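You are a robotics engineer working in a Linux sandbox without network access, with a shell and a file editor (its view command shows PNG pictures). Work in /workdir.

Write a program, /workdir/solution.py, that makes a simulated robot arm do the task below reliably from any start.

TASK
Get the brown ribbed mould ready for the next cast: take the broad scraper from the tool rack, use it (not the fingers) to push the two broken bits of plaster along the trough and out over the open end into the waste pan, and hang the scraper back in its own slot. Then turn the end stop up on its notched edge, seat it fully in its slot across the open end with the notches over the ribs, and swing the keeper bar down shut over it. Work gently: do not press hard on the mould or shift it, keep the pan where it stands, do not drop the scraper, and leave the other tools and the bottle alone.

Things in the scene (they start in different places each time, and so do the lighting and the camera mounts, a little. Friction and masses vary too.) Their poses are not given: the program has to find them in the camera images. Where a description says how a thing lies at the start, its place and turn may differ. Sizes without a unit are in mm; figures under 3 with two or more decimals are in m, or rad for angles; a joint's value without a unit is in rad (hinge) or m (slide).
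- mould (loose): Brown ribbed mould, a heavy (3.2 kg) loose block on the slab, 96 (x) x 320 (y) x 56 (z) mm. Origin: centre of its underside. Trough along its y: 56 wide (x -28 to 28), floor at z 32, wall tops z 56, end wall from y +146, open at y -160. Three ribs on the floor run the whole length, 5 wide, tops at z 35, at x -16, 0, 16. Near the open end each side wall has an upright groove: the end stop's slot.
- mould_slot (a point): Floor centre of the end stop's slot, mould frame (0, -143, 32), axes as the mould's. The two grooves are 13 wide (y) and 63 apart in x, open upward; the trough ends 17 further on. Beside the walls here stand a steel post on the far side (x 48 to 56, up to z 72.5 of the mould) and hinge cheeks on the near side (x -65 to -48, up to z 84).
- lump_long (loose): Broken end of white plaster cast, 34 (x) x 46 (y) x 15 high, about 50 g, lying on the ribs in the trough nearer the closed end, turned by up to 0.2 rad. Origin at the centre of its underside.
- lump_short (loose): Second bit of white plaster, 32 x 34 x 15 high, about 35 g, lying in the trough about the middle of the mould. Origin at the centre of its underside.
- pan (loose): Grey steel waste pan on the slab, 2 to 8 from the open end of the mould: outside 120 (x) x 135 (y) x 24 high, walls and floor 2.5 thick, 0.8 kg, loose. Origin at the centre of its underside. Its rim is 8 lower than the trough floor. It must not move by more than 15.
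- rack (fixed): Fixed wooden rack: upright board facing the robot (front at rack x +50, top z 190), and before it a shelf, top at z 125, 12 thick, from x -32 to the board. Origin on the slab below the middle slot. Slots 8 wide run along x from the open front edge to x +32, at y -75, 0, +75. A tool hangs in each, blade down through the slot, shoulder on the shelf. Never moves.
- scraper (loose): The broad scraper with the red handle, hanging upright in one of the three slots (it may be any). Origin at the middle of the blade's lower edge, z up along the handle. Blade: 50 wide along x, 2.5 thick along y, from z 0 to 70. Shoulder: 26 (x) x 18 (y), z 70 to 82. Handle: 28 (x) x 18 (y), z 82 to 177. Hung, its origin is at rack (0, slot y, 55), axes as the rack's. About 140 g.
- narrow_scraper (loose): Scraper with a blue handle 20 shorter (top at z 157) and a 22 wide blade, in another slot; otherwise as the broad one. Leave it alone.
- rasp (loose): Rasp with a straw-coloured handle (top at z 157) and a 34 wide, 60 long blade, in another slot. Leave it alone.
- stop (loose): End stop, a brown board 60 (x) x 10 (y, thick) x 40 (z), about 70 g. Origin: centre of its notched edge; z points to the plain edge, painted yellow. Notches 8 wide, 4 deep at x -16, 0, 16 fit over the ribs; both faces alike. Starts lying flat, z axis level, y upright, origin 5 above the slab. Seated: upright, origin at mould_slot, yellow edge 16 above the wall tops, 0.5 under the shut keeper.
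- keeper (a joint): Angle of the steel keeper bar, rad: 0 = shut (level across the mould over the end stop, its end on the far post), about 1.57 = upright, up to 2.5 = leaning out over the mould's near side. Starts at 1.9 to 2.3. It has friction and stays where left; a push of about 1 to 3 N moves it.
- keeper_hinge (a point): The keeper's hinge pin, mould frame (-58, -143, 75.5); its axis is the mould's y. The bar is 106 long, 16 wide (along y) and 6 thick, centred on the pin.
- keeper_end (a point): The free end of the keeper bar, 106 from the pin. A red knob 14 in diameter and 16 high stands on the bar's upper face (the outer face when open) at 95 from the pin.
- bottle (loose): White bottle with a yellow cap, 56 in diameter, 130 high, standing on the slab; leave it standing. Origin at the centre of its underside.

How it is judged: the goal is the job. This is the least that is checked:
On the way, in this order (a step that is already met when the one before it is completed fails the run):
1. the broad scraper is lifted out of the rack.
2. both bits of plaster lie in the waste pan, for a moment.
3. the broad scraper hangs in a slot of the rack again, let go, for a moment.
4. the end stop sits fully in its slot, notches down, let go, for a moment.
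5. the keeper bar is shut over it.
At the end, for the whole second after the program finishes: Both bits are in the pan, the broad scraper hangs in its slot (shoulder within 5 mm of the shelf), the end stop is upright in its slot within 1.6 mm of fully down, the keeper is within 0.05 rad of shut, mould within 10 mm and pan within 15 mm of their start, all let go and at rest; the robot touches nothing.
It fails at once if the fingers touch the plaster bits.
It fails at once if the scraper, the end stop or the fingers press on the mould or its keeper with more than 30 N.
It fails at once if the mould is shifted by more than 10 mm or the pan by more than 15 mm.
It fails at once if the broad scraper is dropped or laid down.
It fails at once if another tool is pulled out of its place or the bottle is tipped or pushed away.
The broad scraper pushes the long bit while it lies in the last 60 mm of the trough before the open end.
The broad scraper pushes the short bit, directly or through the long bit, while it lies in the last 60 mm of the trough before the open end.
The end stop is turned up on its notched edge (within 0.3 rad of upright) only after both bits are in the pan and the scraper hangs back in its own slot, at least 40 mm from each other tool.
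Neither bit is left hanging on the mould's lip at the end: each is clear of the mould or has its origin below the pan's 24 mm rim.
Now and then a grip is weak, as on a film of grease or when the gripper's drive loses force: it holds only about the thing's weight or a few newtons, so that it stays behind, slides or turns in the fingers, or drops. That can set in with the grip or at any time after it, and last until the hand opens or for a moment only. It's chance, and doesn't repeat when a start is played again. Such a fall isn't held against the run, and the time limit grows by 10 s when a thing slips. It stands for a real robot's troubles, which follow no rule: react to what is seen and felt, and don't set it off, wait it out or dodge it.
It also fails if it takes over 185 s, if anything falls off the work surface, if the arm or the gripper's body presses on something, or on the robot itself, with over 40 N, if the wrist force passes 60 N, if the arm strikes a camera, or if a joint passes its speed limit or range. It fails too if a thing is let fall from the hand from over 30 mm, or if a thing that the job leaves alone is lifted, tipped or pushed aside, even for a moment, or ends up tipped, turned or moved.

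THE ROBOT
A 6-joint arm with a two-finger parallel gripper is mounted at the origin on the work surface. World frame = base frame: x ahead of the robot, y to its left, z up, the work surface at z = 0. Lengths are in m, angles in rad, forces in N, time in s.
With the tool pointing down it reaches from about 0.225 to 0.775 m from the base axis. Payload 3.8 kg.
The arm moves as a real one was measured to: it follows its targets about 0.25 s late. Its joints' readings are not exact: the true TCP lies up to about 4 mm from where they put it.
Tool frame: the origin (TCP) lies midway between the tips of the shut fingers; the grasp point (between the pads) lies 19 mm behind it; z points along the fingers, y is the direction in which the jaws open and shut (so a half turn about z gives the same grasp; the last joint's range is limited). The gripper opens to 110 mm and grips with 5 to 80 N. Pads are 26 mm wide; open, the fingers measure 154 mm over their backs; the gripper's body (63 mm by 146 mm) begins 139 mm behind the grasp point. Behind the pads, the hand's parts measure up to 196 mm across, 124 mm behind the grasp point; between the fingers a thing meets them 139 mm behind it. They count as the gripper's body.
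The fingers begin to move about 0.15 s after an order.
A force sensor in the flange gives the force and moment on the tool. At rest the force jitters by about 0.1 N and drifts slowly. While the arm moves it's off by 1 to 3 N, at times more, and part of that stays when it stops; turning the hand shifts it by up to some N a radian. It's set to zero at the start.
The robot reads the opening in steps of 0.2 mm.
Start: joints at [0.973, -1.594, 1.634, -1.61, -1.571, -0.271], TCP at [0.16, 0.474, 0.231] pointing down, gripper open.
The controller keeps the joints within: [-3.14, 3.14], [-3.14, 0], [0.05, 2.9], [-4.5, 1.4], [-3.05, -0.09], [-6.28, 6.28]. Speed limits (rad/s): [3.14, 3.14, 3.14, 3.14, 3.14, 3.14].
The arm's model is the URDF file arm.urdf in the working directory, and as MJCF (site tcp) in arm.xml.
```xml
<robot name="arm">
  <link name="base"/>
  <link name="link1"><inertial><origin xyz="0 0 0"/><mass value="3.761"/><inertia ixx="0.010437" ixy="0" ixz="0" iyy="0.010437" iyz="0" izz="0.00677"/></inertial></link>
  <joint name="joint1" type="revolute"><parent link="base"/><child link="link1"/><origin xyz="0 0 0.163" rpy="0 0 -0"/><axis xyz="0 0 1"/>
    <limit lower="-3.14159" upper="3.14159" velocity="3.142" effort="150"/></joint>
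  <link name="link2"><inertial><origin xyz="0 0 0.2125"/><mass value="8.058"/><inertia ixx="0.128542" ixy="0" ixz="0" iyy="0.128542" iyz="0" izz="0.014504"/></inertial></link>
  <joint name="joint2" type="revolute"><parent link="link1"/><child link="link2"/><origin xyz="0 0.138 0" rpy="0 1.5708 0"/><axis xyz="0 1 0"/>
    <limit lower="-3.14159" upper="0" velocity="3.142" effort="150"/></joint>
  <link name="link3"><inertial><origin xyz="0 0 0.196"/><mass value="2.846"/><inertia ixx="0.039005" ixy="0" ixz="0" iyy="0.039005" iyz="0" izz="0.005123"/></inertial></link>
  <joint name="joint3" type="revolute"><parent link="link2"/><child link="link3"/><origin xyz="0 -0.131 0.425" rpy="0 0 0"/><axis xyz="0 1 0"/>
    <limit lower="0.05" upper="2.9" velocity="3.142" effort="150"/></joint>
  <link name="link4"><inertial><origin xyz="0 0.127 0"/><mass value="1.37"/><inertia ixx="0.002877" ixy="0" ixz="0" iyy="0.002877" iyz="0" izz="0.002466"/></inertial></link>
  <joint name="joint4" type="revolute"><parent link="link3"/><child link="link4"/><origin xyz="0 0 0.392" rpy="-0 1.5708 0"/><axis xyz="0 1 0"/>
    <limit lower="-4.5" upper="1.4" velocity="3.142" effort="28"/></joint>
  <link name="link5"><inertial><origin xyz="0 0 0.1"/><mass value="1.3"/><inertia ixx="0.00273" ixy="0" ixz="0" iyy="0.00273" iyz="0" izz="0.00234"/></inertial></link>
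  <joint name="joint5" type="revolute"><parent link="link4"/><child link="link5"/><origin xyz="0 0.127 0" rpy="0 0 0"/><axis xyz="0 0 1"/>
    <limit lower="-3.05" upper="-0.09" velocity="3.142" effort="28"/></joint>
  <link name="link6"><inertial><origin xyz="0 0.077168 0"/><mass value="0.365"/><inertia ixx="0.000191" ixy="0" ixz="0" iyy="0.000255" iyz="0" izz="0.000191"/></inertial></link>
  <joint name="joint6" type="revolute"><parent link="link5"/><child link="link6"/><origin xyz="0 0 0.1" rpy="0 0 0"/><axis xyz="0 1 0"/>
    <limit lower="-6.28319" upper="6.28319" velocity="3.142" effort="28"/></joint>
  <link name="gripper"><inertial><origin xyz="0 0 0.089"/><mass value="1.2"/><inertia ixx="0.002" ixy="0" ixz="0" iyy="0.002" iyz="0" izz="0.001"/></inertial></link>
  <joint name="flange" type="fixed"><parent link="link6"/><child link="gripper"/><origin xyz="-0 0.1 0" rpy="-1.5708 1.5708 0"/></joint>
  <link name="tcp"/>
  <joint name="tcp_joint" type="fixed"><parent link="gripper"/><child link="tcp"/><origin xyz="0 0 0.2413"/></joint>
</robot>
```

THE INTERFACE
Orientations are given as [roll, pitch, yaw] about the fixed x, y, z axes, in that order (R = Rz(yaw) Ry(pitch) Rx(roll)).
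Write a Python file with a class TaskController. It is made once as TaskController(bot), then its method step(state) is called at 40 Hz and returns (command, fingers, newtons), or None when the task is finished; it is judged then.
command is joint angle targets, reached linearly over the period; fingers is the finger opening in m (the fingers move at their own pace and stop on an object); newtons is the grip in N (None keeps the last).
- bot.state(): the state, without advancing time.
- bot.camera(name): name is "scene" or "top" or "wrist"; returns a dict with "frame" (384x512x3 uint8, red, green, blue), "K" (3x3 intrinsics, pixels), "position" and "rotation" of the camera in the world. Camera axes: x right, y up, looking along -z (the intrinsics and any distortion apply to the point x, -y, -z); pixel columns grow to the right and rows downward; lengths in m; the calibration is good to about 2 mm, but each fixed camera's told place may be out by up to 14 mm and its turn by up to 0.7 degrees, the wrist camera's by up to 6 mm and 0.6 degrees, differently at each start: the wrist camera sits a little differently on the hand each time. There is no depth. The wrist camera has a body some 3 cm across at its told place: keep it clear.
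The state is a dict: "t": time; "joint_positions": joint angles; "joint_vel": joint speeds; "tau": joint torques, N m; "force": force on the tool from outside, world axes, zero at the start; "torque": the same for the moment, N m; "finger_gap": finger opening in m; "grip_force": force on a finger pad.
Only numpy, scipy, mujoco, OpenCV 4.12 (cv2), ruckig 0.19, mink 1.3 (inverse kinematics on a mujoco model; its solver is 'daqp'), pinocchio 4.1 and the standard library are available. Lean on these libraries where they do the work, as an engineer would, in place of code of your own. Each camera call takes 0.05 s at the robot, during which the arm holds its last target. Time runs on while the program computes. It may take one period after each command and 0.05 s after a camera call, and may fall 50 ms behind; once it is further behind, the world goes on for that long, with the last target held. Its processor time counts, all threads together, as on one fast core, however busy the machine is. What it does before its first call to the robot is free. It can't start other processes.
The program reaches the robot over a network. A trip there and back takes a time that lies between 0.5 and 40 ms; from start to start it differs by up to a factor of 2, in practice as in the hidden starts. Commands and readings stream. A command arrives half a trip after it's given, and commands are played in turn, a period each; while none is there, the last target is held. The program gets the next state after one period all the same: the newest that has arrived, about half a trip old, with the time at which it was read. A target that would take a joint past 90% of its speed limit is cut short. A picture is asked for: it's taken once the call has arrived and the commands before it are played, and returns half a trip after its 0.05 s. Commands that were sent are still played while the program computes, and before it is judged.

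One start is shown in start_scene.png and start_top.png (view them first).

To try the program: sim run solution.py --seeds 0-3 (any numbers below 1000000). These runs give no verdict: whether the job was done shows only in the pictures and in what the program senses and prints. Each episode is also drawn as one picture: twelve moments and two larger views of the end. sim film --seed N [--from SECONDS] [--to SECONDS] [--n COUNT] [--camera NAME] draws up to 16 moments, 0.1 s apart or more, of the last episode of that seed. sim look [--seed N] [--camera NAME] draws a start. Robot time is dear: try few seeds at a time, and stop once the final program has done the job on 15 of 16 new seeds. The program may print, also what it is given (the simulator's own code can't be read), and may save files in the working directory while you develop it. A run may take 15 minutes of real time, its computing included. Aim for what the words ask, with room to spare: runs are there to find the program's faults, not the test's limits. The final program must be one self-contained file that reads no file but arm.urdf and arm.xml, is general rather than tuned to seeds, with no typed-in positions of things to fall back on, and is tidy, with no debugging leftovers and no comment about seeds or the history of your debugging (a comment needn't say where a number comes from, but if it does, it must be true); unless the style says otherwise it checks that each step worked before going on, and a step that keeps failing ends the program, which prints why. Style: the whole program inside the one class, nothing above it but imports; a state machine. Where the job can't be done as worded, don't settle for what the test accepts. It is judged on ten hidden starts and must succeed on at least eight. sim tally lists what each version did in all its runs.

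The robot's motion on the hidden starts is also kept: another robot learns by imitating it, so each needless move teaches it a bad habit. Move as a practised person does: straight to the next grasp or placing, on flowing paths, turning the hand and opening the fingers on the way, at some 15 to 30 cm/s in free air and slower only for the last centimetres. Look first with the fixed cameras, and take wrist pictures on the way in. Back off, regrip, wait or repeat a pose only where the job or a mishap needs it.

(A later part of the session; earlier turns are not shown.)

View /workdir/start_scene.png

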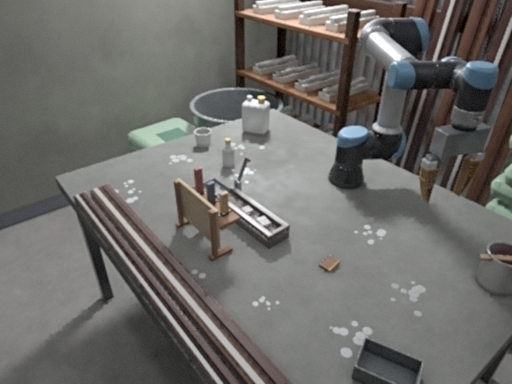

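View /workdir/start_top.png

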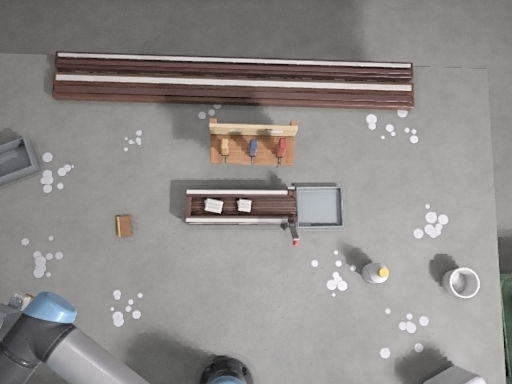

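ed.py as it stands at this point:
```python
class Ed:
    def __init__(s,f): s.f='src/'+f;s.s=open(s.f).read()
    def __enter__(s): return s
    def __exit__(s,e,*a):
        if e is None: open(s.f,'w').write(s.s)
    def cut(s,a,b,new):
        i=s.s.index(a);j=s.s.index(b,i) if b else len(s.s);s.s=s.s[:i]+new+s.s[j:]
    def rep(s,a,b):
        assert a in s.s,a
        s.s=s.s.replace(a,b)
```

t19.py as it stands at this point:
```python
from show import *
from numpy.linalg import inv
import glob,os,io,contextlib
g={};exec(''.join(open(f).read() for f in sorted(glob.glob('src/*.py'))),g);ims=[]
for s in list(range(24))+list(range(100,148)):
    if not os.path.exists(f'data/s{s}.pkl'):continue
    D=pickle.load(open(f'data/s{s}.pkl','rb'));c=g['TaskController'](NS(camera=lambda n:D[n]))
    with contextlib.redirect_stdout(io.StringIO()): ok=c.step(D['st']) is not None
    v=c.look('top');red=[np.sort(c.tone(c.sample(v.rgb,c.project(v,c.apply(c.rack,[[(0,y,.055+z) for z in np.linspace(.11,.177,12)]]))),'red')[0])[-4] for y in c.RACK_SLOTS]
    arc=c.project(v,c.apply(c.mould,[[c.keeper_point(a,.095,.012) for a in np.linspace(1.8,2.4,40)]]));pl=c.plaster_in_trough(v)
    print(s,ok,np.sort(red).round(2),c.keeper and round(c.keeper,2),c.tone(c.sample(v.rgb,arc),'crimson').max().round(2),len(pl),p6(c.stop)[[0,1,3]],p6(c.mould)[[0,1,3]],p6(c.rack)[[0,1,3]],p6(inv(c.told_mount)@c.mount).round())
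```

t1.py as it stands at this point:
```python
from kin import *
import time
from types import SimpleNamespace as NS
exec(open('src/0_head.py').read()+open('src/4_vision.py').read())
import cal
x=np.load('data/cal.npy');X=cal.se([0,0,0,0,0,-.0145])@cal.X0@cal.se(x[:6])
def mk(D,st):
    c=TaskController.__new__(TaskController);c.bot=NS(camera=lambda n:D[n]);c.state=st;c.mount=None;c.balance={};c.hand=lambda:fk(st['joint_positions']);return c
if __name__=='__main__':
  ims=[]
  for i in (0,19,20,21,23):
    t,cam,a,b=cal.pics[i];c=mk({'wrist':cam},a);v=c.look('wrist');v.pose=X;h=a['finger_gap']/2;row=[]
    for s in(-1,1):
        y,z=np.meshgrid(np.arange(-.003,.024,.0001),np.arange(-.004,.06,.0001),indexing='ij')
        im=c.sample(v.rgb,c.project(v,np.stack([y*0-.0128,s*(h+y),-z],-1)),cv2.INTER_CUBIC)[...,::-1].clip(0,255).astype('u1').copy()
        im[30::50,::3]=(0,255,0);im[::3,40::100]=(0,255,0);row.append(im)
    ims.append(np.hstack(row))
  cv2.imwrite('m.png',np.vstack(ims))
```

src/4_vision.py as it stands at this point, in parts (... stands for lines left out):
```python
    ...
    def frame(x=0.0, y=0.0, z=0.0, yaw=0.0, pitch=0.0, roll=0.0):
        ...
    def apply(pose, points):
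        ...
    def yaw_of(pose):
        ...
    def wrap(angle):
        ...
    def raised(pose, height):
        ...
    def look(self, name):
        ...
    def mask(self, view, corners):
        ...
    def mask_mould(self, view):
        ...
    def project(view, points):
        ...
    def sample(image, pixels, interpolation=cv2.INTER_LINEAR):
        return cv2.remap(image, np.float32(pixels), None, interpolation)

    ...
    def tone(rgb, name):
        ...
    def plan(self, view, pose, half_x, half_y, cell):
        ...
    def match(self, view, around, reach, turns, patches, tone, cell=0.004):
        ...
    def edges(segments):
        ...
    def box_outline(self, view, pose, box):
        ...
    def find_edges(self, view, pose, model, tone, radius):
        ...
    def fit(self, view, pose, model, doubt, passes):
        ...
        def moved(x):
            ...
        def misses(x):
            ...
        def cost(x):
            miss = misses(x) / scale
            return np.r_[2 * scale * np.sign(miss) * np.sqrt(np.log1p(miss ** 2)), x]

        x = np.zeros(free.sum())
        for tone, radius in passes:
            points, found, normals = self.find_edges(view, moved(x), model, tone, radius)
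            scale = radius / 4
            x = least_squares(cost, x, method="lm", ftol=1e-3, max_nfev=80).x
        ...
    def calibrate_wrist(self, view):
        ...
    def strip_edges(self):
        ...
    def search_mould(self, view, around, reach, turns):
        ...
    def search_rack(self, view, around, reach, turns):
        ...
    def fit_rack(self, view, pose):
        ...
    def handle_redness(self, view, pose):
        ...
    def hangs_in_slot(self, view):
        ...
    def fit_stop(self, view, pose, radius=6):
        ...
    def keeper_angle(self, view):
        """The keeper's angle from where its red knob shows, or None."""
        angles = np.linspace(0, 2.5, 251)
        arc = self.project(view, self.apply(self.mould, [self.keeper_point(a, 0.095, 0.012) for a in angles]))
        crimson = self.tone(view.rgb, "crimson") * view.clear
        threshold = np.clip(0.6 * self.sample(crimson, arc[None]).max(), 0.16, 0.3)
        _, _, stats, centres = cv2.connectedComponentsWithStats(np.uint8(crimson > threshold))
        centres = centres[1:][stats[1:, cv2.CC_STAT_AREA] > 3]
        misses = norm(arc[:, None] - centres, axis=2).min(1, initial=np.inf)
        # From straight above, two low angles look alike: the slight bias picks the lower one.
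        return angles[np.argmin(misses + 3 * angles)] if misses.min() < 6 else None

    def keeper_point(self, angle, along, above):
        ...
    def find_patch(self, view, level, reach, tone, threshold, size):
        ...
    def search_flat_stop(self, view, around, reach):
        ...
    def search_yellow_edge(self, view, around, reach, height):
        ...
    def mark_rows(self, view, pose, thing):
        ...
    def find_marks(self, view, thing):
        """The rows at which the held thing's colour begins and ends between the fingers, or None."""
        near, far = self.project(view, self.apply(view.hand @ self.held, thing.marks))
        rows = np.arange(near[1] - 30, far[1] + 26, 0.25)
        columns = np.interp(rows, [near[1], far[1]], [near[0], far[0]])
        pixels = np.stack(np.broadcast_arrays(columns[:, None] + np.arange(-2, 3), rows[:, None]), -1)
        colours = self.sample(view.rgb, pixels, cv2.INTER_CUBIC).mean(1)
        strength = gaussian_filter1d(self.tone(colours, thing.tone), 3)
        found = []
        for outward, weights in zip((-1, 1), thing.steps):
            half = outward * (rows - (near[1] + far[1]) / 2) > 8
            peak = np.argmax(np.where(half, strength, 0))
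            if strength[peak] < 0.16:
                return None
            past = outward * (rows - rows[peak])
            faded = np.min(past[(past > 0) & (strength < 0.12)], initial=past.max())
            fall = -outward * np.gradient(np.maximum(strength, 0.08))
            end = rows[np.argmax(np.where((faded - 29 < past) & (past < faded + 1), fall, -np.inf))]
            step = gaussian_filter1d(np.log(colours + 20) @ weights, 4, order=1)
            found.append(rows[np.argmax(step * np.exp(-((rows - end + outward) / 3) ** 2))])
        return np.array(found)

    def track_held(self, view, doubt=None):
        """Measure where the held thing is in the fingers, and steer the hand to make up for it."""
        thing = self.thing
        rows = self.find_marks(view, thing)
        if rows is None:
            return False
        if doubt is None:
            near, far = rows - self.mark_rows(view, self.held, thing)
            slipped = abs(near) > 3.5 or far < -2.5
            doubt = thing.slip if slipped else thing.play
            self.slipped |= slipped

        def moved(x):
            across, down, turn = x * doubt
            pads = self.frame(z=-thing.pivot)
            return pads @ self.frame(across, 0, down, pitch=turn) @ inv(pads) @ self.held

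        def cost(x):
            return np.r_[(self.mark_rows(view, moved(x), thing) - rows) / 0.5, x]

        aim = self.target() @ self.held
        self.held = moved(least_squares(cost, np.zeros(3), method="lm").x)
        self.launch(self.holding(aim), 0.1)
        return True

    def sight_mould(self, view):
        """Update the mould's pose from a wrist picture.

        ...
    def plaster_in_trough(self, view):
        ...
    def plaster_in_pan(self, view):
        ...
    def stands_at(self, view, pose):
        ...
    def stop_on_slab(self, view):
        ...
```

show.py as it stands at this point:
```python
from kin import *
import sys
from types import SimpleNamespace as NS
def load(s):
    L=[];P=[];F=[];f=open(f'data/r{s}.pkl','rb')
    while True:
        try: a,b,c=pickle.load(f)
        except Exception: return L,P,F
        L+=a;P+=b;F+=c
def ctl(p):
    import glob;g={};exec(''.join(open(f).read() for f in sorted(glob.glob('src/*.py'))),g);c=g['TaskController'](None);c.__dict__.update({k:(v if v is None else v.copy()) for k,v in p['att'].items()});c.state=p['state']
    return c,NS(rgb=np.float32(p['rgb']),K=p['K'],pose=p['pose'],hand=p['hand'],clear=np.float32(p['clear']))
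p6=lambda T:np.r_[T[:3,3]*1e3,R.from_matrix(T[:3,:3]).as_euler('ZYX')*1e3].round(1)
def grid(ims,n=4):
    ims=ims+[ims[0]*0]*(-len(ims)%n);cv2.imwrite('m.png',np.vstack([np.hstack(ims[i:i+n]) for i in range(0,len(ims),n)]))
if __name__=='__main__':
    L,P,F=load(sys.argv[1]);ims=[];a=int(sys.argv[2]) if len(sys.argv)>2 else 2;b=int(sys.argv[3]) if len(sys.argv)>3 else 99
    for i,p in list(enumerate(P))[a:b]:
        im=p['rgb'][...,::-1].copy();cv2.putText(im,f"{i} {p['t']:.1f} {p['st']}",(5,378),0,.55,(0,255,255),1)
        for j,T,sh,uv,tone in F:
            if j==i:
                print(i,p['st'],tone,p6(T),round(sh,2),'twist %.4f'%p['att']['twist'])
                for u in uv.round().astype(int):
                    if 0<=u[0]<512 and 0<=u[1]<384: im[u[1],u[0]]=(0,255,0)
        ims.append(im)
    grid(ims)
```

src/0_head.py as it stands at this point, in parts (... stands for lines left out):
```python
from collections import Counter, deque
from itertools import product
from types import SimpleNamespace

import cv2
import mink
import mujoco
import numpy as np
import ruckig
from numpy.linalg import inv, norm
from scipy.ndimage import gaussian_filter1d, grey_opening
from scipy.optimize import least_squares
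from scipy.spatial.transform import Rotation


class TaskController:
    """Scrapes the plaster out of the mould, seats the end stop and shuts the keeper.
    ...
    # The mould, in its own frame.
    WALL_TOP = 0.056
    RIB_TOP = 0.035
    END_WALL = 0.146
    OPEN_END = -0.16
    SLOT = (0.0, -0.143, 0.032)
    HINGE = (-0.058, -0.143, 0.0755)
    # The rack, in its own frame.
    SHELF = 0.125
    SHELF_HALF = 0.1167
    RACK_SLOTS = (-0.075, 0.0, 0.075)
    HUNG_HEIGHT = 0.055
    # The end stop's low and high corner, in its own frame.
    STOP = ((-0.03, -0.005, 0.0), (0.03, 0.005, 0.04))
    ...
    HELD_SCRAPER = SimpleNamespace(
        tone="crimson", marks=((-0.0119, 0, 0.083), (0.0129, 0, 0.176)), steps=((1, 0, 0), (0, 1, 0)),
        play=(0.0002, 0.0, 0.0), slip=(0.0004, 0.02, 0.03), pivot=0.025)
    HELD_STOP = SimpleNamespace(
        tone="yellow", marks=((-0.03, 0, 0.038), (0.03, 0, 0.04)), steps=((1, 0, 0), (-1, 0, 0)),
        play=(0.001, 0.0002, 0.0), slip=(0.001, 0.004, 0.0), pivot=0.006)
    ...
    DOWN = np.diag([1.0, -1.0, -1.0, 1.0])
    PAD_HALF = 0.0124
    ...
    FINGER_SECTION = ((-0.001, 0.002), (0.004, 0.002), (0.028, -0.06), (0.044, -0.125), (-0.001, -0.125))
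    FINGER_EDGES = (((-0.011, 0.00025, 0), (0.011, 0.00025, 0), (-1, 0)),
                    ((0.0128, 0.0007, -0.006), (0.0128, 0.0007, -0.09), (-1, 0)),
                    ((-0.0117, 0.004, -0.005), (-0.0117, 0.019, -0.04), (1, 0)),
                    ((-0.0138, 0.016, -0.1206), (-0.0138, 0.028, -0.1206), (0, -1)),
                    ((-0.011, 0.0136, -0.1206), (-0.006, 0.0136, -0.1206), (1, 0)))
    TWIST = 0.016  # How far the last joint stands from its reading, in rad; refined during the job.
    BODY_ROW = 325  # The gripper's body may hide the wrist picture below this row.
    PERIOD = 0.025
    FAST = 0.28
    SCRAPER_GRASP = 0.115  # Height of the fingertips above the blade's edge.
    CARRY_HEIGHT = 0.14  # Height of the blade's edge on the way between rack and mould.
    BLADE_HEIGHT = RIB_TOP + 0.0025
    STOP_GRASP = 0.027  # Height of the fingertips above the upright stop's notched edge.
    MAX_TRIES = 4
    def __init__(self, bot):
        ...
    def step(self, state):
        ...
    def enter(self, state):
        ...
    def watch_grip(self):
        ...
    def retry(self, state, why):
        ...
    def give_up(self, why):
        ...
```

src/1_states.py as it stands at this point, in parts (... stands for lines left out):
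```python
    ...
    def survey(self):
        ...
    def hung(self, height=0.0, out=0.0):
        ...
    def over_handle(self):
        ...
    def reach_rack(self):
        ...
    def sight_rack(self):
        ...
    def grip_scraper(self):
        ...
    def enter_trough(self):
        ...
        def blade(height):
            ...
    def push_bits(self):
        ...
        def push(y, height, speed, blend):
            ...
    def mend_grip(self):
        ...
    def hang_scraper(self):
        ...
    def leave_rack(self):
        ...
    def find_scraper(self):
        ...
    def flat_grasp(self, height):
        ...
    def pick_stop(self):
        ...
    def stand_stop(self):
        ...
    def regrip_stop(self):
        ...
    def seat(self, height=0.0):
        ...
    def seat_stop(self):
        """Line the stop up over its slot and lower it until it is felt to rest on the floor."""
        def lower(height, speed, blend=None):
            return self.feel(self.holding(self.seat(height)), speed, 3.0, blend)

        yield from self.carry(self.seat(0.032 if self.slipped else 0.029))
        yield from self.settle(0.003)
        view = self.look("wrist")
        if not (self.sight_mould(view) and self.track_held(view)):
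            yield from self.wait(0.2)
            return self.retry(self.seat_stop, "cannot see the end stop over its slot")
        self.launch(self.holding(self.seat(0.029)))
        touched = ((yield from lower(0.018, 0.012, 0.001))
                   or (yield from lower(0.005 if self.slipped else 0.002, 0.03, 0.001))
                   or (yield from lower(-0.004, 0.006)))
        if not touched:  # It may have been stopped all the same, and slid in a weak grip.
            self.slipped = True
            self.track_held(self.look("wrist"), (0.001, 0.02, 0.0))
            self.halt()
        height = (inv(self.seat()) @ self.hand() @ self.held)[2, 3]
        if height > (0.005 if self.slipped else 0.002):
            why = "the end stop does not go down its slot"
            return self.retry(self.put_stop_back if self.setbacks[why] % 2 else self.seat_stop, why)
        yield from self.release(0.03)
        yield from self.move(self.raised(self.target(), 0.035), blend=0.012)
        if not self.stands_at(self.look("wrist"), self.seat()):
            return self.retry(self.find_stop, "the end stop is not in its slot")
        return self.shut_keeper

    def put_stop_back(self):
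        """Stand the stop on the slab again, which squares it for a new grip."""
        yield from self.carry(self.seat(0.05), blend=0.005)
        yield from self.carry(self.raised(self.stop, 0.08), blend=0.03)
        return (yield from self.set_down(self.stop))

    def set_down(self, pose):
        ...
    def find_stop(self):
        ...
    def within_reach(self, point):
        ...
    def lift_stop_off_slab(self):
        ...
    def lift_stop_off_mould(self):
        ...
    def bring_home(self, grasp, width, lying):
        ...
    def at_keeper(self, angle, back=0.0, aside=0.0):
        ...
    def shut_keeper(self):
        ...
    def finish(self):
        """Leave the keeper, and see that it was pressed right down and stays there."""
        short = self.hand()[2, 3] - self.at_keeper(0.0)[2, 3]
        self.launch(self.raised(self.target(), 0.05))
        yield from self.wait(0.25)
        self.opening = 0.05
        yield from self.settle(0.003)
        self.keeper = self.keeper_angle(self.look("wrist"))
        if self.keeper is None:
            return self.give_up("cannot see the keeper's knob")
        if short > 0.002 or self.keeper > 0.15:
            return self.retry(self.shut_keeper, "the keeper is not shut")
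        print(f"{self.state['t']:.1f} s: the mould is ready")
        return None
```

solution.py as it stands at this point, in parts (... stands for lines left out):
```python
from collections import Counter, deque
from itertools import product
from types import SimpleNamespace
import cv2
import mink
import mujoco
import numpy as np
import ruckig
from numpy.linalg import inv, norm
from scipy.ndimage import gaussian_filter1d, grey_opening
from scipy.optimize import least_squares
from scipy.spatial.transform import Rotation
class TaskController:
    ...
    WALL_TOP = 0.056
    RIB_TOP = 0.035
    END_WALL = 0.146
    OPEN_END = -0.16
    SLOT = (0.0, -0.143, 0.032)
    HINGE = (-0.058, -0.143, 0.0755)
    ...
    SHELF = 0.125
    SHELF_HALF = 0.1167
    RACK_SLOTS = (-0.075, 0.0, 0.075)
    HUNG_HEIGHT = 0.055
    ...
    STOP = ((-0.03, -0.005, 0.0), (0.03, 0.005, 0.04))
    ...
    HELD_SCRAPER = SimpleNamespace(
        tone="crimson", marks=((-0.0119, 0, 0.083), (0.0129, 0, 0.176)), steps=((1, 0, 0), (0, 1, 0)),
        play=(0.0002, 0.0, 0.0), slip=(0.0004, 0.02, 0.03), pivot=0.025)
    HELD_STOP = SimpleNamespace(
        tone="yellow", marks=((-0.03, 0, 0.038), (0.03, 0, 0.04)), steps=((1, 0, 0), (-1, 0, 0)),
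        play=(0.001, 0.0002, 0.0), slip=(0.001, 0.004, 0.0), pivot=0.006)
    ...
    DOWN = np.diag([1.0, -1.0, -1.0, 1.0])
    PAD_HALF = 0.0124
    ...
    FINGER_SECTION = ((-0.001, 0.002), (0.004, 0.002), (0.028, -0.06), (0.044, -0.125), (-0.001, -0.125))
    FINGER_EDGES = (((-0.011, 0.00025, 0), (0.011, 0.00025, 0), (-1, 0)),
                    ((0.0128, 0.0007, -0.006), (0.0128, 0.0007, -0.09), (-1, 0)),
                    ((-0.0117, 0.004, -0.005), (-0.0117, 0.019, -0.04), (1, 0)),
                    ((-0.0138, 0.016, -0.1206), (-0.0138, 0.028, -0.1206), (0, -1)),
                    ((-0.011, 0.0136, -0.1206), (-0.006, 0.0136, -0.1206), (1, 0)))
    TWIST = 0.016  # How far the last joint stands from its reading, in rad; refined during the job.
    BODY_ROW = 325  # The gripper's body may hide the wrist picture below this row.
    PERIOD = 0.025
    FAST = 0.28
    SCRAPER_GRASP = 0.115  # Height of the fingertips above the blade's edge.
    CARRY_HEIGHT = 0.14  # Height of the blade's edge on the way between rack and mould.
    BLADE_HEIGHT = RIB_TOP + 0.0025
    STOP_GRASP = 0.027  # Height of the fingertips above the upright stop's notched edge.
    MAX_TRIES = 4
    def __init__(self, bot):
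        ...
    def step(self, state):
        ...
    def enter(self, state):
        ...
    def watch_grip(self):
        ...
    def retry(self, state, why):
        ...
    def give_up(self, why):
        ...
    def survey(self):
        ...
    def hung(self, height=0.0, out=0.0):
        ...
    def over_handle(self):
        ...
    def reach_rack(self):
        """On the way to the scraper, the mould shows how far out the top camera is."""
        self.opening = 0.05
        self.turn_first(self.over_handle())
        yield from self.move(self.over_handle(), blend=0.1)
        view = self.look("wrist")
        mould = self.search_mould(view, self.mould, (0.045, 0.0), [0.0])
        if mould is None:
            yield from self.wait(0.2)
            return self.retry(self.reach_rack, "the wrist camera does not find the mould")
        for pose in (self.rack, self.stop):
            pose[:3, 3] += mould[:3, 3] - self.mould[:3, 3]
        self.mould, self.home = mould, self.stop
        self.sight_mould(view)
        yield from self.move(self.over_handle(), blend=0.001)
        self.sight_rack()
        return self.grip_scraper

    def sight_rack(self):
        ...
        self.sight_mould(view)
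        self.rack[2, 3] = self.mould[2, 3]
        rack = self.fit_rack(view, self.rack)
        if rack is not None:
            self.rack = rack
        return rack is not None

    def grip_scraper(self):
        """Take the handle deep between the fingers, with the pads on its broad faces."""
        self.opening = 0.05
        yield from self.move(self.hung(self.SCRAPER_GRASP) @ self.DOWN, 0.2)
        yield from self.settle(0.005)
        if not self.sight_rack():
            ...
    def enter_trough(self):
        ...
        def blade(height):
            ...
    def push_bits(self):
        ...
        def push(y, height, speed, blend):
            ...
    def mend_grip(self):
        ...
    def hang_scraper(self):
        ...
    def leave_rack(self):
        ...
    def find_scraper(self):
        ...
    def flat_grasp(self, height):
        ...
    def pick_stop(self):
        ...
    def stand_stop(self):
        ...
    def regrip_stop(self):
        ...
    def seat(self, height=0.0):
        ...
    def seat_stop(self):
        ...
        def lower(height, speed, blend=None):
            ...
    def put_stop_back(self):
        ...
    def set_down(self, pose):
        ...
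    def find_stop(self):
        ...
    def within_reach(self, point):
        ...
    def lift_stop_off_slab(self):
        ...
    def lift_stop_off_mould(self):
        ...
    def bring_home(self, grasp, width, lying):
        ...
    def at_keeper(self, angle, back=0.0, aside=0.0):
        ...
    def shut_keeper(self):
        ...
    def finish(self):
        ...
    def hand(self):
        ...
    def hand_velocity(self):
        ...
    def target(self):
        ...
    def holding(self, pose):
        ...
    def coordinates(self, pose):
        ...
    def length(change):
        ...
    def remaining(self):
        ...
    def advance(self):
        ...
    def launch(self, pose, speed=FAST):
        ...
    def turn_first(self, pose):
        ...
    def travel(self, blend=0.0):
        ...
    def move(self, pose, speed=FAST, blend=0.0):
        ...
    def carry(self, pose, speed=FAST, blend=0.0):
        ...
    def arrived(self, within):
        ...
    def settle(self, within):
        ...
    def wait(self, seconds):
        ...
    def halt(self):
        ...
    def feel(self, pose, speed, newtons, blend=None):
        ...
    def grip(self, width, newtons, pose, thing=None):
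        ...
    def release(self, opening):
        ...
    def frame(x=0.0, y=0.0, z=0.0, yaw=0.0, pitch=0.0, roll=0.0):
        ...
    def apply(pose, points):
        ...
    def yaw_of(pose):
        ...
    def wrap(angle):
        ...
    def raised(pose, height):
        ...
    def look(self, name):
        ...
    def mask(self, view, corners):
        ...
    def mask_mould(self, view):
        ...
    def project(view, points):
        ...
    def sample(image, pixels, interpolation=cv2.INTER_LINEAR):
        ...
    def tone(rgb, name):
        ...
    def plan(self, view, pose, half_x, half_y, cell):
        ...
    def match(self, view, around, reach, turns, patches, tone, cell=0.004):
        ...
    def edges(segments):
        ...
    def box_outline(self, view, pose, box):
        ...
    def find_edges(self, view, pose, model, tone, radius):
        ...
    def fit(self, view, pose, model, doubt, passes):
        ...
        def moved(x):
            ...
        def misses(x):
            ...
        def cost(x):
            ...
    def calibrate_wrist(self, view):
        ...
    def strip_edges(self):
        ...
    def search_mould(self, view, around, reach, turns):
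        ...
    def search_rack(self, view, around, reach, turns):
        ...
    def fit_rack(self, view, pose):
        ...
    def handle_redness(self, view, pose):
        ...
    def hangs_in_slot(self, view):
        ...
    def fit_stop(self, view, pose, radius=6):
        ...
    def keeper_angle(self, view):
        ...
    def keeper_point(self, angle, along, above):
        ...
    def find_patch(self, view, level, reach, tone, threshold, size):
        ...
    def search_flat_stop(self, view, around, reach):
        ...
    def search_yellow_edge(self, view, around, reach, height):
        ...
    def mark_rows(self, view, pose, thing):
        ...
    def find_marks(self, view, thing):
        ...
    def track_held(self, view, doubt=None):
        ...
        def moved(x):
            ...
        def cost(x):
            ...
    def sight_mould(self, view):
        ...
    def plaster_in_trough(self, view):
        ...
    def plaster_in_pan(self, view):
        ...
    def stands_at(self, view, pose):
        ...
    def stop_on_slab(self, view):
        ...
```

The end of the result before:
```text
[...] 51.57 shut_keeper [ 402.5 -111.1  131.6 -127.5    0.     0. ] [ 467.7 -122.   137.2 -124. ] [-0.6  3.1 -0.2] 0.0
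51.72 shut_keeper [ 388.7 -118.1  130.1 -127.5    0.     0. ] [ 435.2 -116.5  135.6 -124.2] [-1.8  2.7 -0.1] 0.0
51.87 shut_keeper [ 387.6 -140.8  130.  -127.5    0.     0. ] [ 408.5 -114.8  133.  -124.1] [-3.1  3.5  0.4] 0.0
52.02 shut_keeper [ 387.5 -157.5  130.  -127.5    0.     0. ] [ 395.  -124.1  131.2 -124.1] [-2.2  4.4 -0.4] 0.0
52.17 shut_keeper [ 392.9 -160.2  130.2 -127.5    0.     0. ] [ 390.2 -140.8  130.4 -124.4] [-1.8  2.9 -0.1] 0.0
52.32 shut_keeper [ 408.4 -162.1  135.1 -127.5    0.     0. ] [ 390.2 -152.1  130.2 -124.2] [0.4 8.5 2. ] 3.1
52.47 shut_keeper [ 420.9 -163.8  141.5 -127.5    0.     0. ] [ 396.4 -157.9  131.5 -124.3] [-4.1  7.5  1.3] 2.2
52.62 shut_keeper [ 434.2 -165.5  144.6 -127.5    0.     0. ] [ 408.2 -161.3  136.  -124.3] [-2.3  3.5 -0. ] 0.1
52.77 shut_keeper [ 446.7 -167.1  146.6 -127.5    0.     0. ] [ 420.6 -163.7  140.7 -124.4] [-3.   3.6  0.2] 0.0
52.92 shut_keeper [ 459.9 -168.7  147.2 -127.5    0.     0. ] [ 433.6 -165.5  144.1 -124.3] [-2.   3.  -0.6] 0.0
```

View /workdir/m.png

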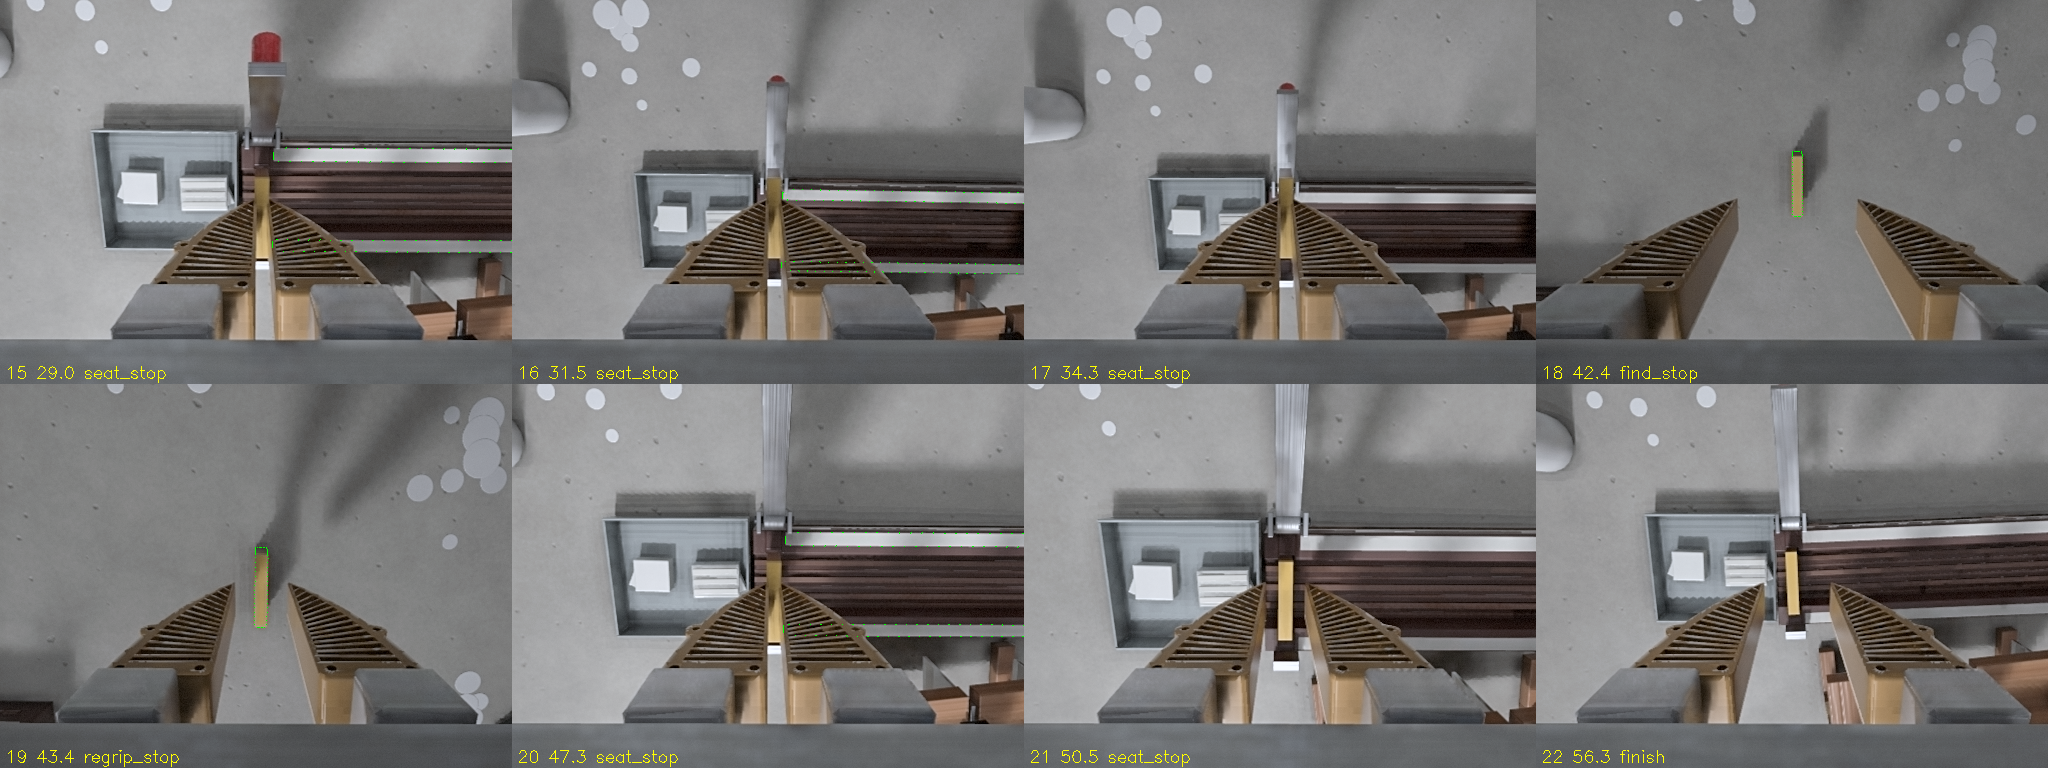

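```bash
cd /workdir && python - <<'P'
from ed import Ed
with Ed('4_vision.py') as e:
    e.rep("return cv2.remap(image, np.float32(pixels), None, interpolation)","return np.maximum(cv2.remap(image, np.float32(pixels), None, interpolation), 0)")
P
cat > t21.py <<'P'
from show import *
import glob,os,scipy.optimize as so
g={};exec(''.join(open(f).read() for f in sorted(glob.glob('src/*.py'))),g)
last=[]
def ls(*a,**k):
    r=so.least_squares(*a,**k);last.append(r);return r
g['least_squares']=ls
c=g['TaskController'](None)
for s in list(range(11,28))+[101,207]:
    if not os.path.exists(f'data/r{s}.pkl'):continue
    L,P,F=load(s);out=[]
    for i,p in enumerate(P):
        a=p['att']
        if p['name']!='wrist' or p['hand'] is None: continue
        c.__dict__.update({k:(v if v is None else v.copy()) for k,v in a.items()});c.state=p['state']
        v=NS(rgb=np.float32(p['rgb']),K=p['K'],pose=p['pose'],hand=p['hand'],clear=np.float32(p['clear']))
        if p['st']=='finish': out.append(f"K={c.keeper_angle(v)}")
        if a['held'] is None: continue
        gap=p['state']['finger_gap']
        if gap>0.025: continue
        c.thing=c.HELD_SCRAPER if gap>0.013 else c.HELD_STOP;c.goal=None;c.goal=c.coordinates(p['hand']);h=c.held.copy();last.clear()
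        ok=c.track_held(v,(0.01,0,0) if p['st']=='grip_scraper' else None)
        out.append(f"{p['st'][:4]}:{'%.0f/%.1f'%(last[-1].cost,(c.held-h)[0,3]*1e3) if last else '-'}{'' if ok else '!'}")
    print(s,*out)
P
python t21.py 2>&1 | grep -v -e leak -e nanobind
```

```text
11 ente:6/0.4 push:2/0.3 push:1/0.2 hang:2/0.3 seat:2/-0.2 K=0.03
12 ente:1/0.1 push:0/-0.0 push:0/0.0 hang:1/0.0 seat:4/-0.4 K=0.0
13 ente:4/0.3 push:2/0.3 push:1/0.1 hang:1/0.1 seat:1/-0.2 K=0.01
14 ente:4/-0.3 push:2/-0.2 push:1/-0.2 hang:1/-0.2 seat:1/-0.2 K=0.01
15 ente:1/-0.0 push:1/-0.1 push:1/-0.0 hang:3/-0.0 seat:2/-0.4 K=0.01
16 ente:11/0.6 push:5/0.4 push:2/0.2 hang:2/0.2 seat:2/-0.5 K=0.0
17 ente:3/0.3 push:110/59.5 push:1/0.2 hang:0/0.1 seat:7/-0.5 K=0.05
18 ente:8/0.5 push:2/0.3 push:1/0.2 hang:1/0.2 seat:2/-0.1 K=0.01
19 grip:0/1.5 ente:1/-0.1 push:0/-0.0 push:1/0.1 hang:1/0.1 seat:3/0.4 K=0.04
20 grip:0/1.2 ente:0/-0.1 push:0/0.0 push:8/-0.5 push:0/-0.0 hang:0/0.0 seat:6/-0.6 K=0.03
21 grip:0/1.1 ente:0/0.0 push:0/0.1 push:0/0.1 hang:0/0.0 seat:2/-0.0 K=0.05
22 grip:0/0.9 ente:0/0.1 push:1/-0.0 push:0/0.1 hang:0/-0.0 seat:6/-0.8 K=0.03
23 grip:0/0.7 ente:0/0.1 push:0/0.0 mend:1/0.1 mend:0/0.0 hang:0/0.0 hang:0/-0.1 hang:0/-0.0 hang:0/-0.0 hang:1/0.0 hang:0/-0.0 hang:0/-0.1 hang:1/0.1 hang:1/-0.1 hang:0/0.0 grip:0/0.3 ente:0/-0.0 push:0/0.1 push:0/0.0 hang:0/-0.0 regr:2/-1.3 seat:2/-0.5 K=0.04
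24 grip:0/1.3 ente:0/-0.0 push:0/0.0 push:0/0.0 hang:0/0.1 seat:2/-0.2 K=0.06
25 grip:0/0.1 ente:0/-0.0 push:0/-0.0 push:0/-0.0 hang:0/0.0 seat:0/-0.6 K=0.0
26 grip:0/1.5 ente:0/0.0 push:1/-0.0 push:0/-0.0 hang:1/0.0 seat:2/-0.8 K=0.01
27 grip:0/0.7 ente:0/0.1 push:0/0.1 push:0/0.1 hang:0/-0.0 seat:4/-1.1 K=0.04
101 grip:1/0.9 ente:0/0.1 push:1/-0.0 push:0/0.1 hang:0/0.0
207 grip:0/-1.3 ente:1/0.0 push:0/0.1 push:1/0.1 hang:0/-0.0 seat:4/-0.6 seat:157/2.6 seat:671/-20.4 seat:5/-0.5 K=None
```

```bash
cd /workdir && cat > t22.py <<'P'
from show import *
L,P,F=load(17)
p=[p for p in P if p['st']=='push_bits'][0];c,v=ctl(p);th=c.HELD_SCRAPER
print(c.find_marks(v,th),c.mark_rows(v,c.held,th))
im=cv2.resize(p['rgb'][130:330,200:320,::-1],None,fx=4,fy=4,interpolation=cv2.INTER_NEAREST)
for r in c.find_marks(v,th): cv2.line(im,(0,int((r+.5-130)*4)),(150,int((r+.5-130)*4)),(0,255,0))
cv2.imwrite('m.png',im)
P
python t22.py 2>&1 | grep -v -e leak -e nanobind
```

View /workdir/m.png

```text
[233.7718 275.7718] [192.0218 275.5886]
```

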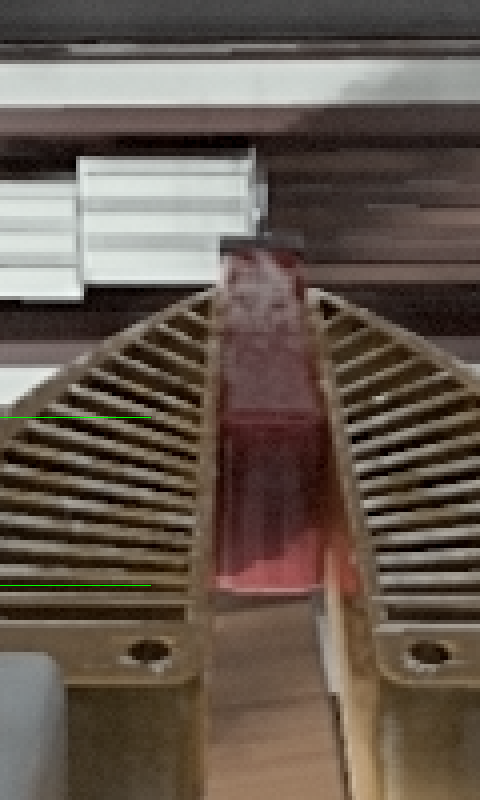

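```bash
cd /workdir && cat > t23.py <<'P'
from show import *
import os,matplotlib;matplotlib.use('Agg');import matplotlib.pyplot as plt
from scipy.ndimage import gaussian_filter1d
f,ax=plt.subplots(2,1,figsize=(13,10));c=None
for s in list(range(11,28))+[101,207]:
    L,P,F=load(s)
    for p in P:
        a=p['att'];gap=p['state']['finger_gap']
        if a['held'] is None or gap>.025 or p['hand'] is None or abs(a['held'][0,3])>.01: continue
        if c is None: c,_=ctl(p)
        v=NS(rgb=np.float32(p['rgb']),K=p['K'],pose=p['pose'],hand=p['hand']);k=int(gap<.013);th=[c.HELD_SCRAPER,c.HELD_STOP][k]
        near,far=c.project(v,c.apply(v.hand@a['held'],th.marks));rows=np.arange(near[1]-30,far[1]+26,.25);col=np.interp(rows,[near[1],far[1]],[near[0],far[0]])
        px=np.stack(np.broadcast_arrays(col[:,None]+np.arange(-2,3),rows[:,None]),-1)
        st=gaussian_filter1d(c.tone(c.sample(v.rgb,px,cv2.INTER_CUBIC).mean(1),th.tone),3)
        ax[k].plot(rows-near[1],st,'r' if s==17 else 'k',lw=.9 if s==17 else .3)
for a in ax: a.axhline(.12);a.grid();a.set_ylim(-.15,.6)
plt.tight_layout();plt.savefig('m2.png')
P
python t23.py 2>&1 | grep -v -e leak -e nanobind
```

View /workdir/m2.png

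```text
Traceback (most recent call last):
  File "/workdir/t23.py", line 2, in <module>
    import os,matplotlib;matplotlib.use('Agg');import matplotlib.pyplot as plt
    ^^^^^^^^^^^^^^^^^^^^
ModuleNotFoundError: No module named 'matplotlib'
```

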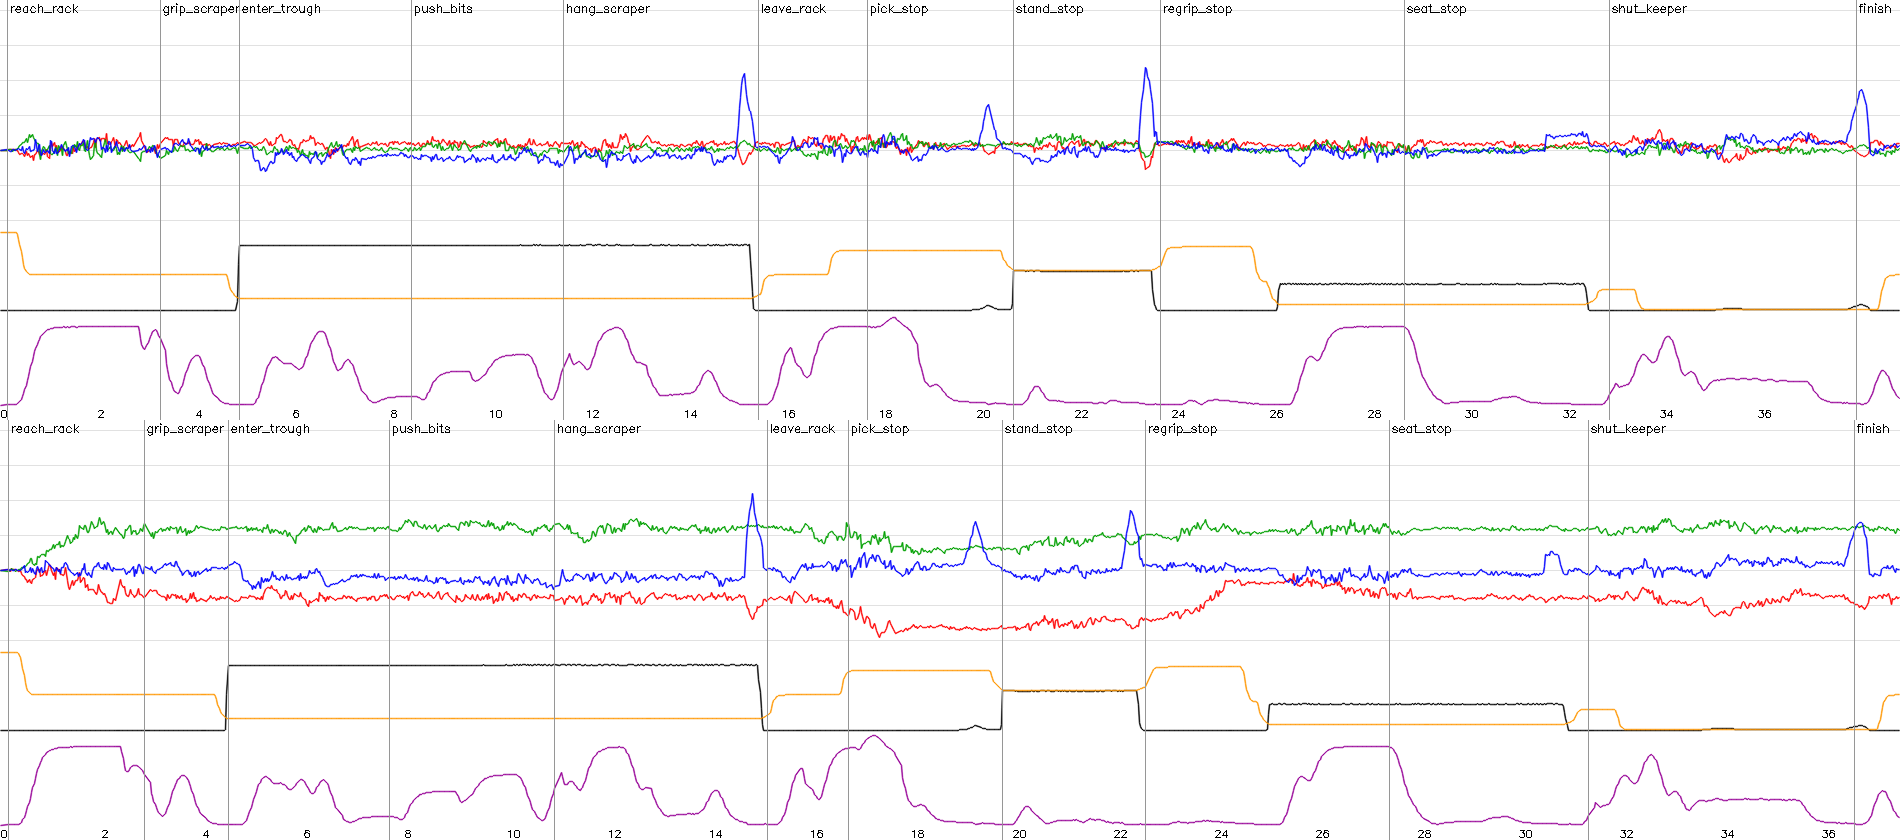

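```bash
cd /workdir && python - <<'P'
s=open('t23.py').read()
s=s.replace("import os,matplotlib;matplotlib.use('Agg');import matplotlib.pyplot as plt","import os").replace("f,ax=plt.subplots(2,1,figsize=(13,10))","im=np.full((1100,1450,3),255,np.uint8)")
s=s[:s.index("        ax[k].plot")]+'''        cv2.polylines(im,[np.int32(np.c_[(rows-near[1]+30)*10,450+550*k-np.clip(st,-.12,.55)*800])],False,(0,0,255) if s==17 else (90,90,90),1,cv2.LINE_AA)
for k in (0,1):
    for y in (0,.12): cv2.line(im,(0,int(450+550*k-y*800)),(1450,int(450+550*k-y*800)),(255,0,0))
cv2.imwrite('m2.png',im)
'''
open('t23.py','w').write(s)
P
python t23.py 2>&1 | grep -v -e leak -e nanobind
```

View /workdir/m2.png

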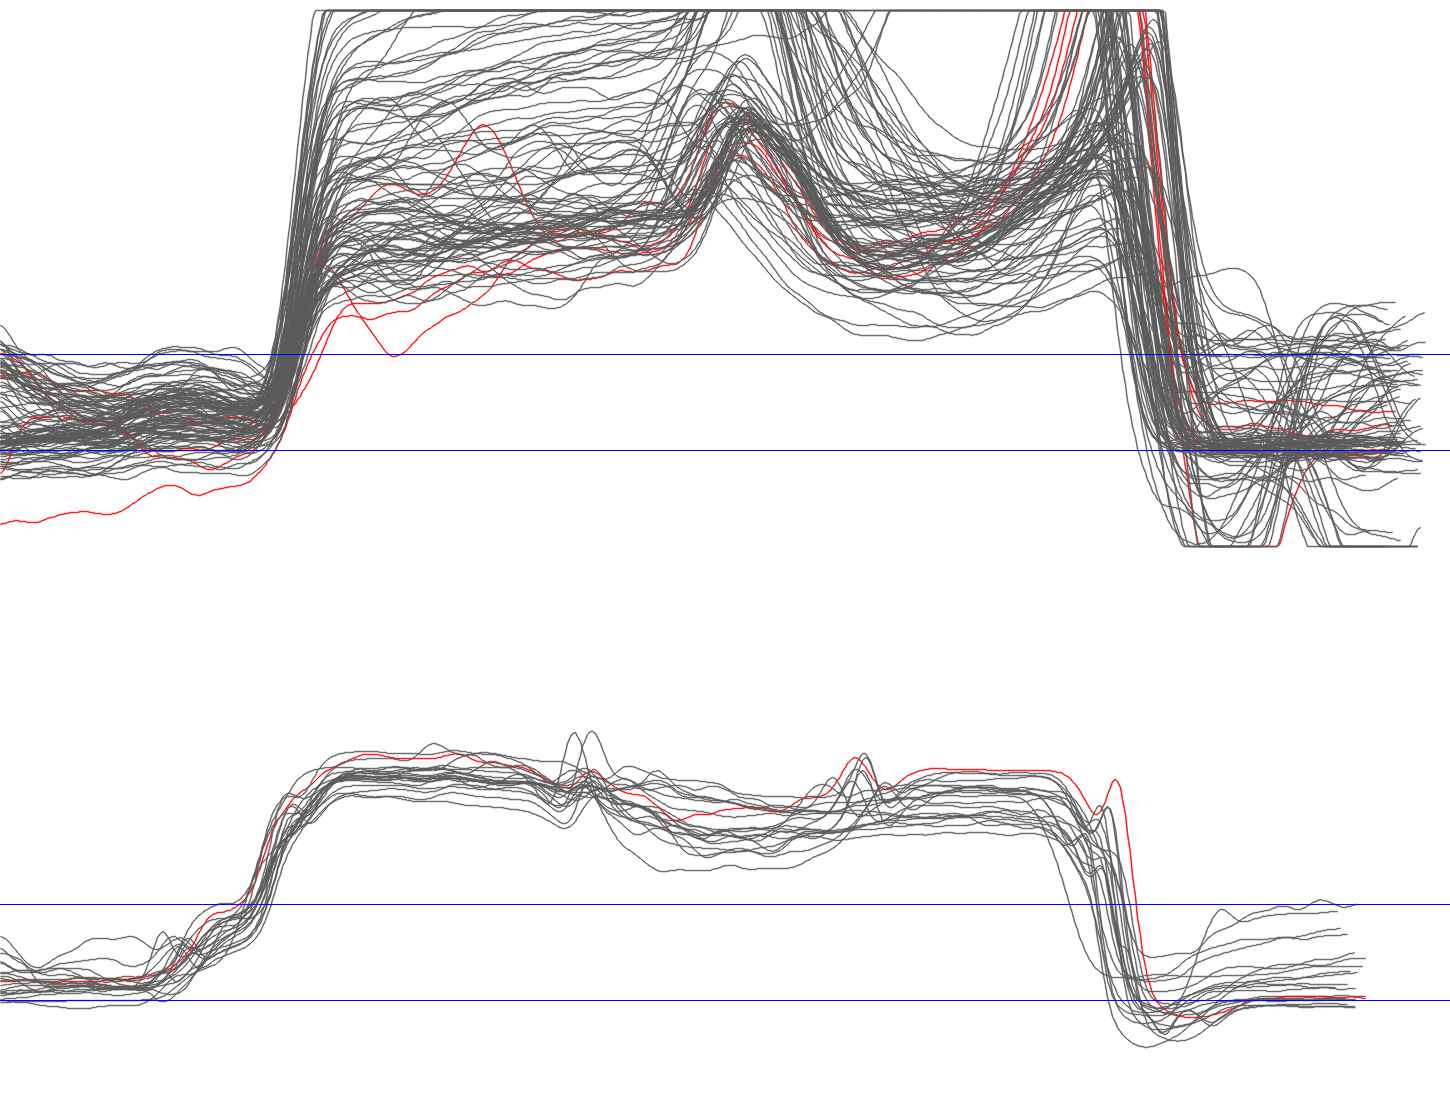

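```bash
cd /workdir && python - <<'P'
from ed import Ed
with Ed('0_head.py') as e:
    e.rep("gaussian_filter1d, grey_opening","gaussian_filter1d, grey_closing, grey_opening")
    e.rep('''    # The rack, in its own frame.''','''    KEEPER_WIDEST = 2.5
    # The rack, in its own frame.''')
with Ed('4_vision.py') as e:
    e.rep('''        found = []
        for outward''','''        pale = grey_closing(strength, 33) < 0.12  # Closing bridges patches of glare.
        found = []
        for outward''')
    e.rep("(past > 0) & (strength < 0.12)","(past > 0) & pale")
    e.rep("fall = -outward * np.gradient(np.maximum(strength, 0.08))","fall = -outward * np.gradient(np.maximum(strength, 0.08)) * half")
    e.rep("@ weights, 4, order=1)","@ weights, 4, order=1).clip(min=1e-6)")
    e.rep('''        aim = self.target() @ self.held
        self.held = moved(least_squares(cost, np.zeros(3), method="lm").x)
''','''        best = least_squares(cost, np.zeros(3), method="lm")
        if best.cost > 60:  # No slip explains these marks.
            return False
        aim = self.target() @ self.held
        self.held = moved(best.x)
''')
    e.rep("np.linspace(0, 2.5, 251)","np.linspace(0, self.KEEPER_WIDEST, 251)")
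with Ed('1_states.py') as e:
    e.rep('''            why = "the end stop does not go down its slot"
            return self.retry(self.put_stop_back if self.setbacks[why] % 2 else self.seat_stop, why)
''','''            return self.retry_seating("the end stop does not go down its slot")
''')
    e.rep('''self.retry(self.seat_stop, "cannot see the end stop over its slot")''','''self.retry_seating("cannot see the end stop over its slot")''')
    e.rep('''    def put_stop_back(self):''','''    def retry_seating(self, why):
        """Try once more as it is, then with a new grip. The keeper may have been knocked meanwhile."""
        self.keeper = self.KEEPER_WIDEST
        return self.retry(self.put_stop_back if self.setbacks[why] % 2 else self.seat_stop, why)

    def put_stop_back(self):''')
    e.rep('''        if self.keeper is None:
            return self.give_up("cannot see the keeper's knob")
''','''        if self.keeper is None:  # The knob of a keeper that is wide open lies outside the picture.
            self.keeper = self.KEEPER_WIDEST
''')
P
python t21.py 2>&1 | grep -v -e leak -e nanobind; python t19.py 2>&1 | grep -c True
```

```text
11 ente:6/0.4 push:2/0.3 push:1/0.2 hang:2/0.3 seat:2/-0.2 K=0.03
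12 ente:1/0.1 push:0/-0.0 push:0/0.0 hang:1/0.0 seat:4/-0.4 K=0.0
13 ente:4/0.3 push:2/0.3 push:1/0.1 hang:1/0.1 seat:1/-0.2 K=0.01
14 ente:4/-0.3 push:2/-0.2 push:1/-0.2 hang:1/-0.2 seat:1/-0.2 K=0.01
15 ente:1/-0.0 push:1/-0.1 push:1/-0.0 hang:3/-0.0 seat:2/-0.4 K=0.01
16 ente:11/0.6 push:5/0.4 push:2/0.2 hang:2/0.2 seat:2/-0.5 K=0.0
17 ente:3/0.3 push:0/0.1 push:1/0.2 hang:0/0.1 seat:7/-0.5 K=0.05
18 ente:8/0.5 push:2/0.3 push:1/0.2 hang:1/0.2 seat:2/-0.1 K=0.01
19 grip:0/1.5 ente:1/-0.1 push:0/-0.0 push:1/0.1 hang:1/0.1 seat:3/0.4 K=0.04
20 grip:0/1.2 ente:0/-0.1 push:0/0.0 push:8/-0.5 push:0/-0.0 hang:0/0.0 seat:6/-0.6 K=0.03
21 grip:0/1.1 ente:0/0.0 push:0/0.1 push:0/0.1 hang:0/0.0 seat:2/-0.0 K=0.05
22 grip:0/0.9 ente:0/0.1 push:1/-0.0 push:0/0.1 hang:0/-0.0 seat:6/-0.8 K=0.03
23 grip:0/0.7 ente:0/0.1 push:0/0.0 mend:1/0.1 mend:0/0.0 hang:0/0.0 hang:0/-0.1 hang:0/-0.0 hang:0/-0.0 hang:1/0.0 hang:0/-0.0 hang:0/-0.1 hang:1/0.1 hang:1/-0.1 hang:0/0.0 grip:0/0.3 ente:0/-0.0 push:0/0.1 push:0/0.0 hang:0/-0.0 regr:2/-1.3 seat:2/-0.5 K=0.04
24 grip:0/1.3 ente:0/-0.0 push:0/0.0 push:0/0.0 hang:0/0.1 seat:2/-0.2 K=0.06
25 grip:0/0.1 ente:0/-0.0 push:0/-0.0 push:0/-0.0 hang:0/0.0 seat:0/-0.6 K=0.0
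26 grip:0/1.5 ente:0/0.0 push:1/-0.0 push:0/-0.0 hang:1/0.0 seat:2/-0.8 K=0.01
27 grip:0/0.7 ente:0/0.1 push:0/0.1 push:0/0.1 hang:0/-0.0 seat:4/-1.1 K=0.04
101 grip:1/0.9 ente:0/0.1 push:1/-0.0 push:0/0.1 hang:0/0.0
207 grip:0/-1.3 ente:1/0.0 push:0/0.1 push:1/0.1 hang:0/-0.0 seat:4/-0.6 seat:157/0.0! seat:671/0.0! seat:5/-0.5 K=None
72
```

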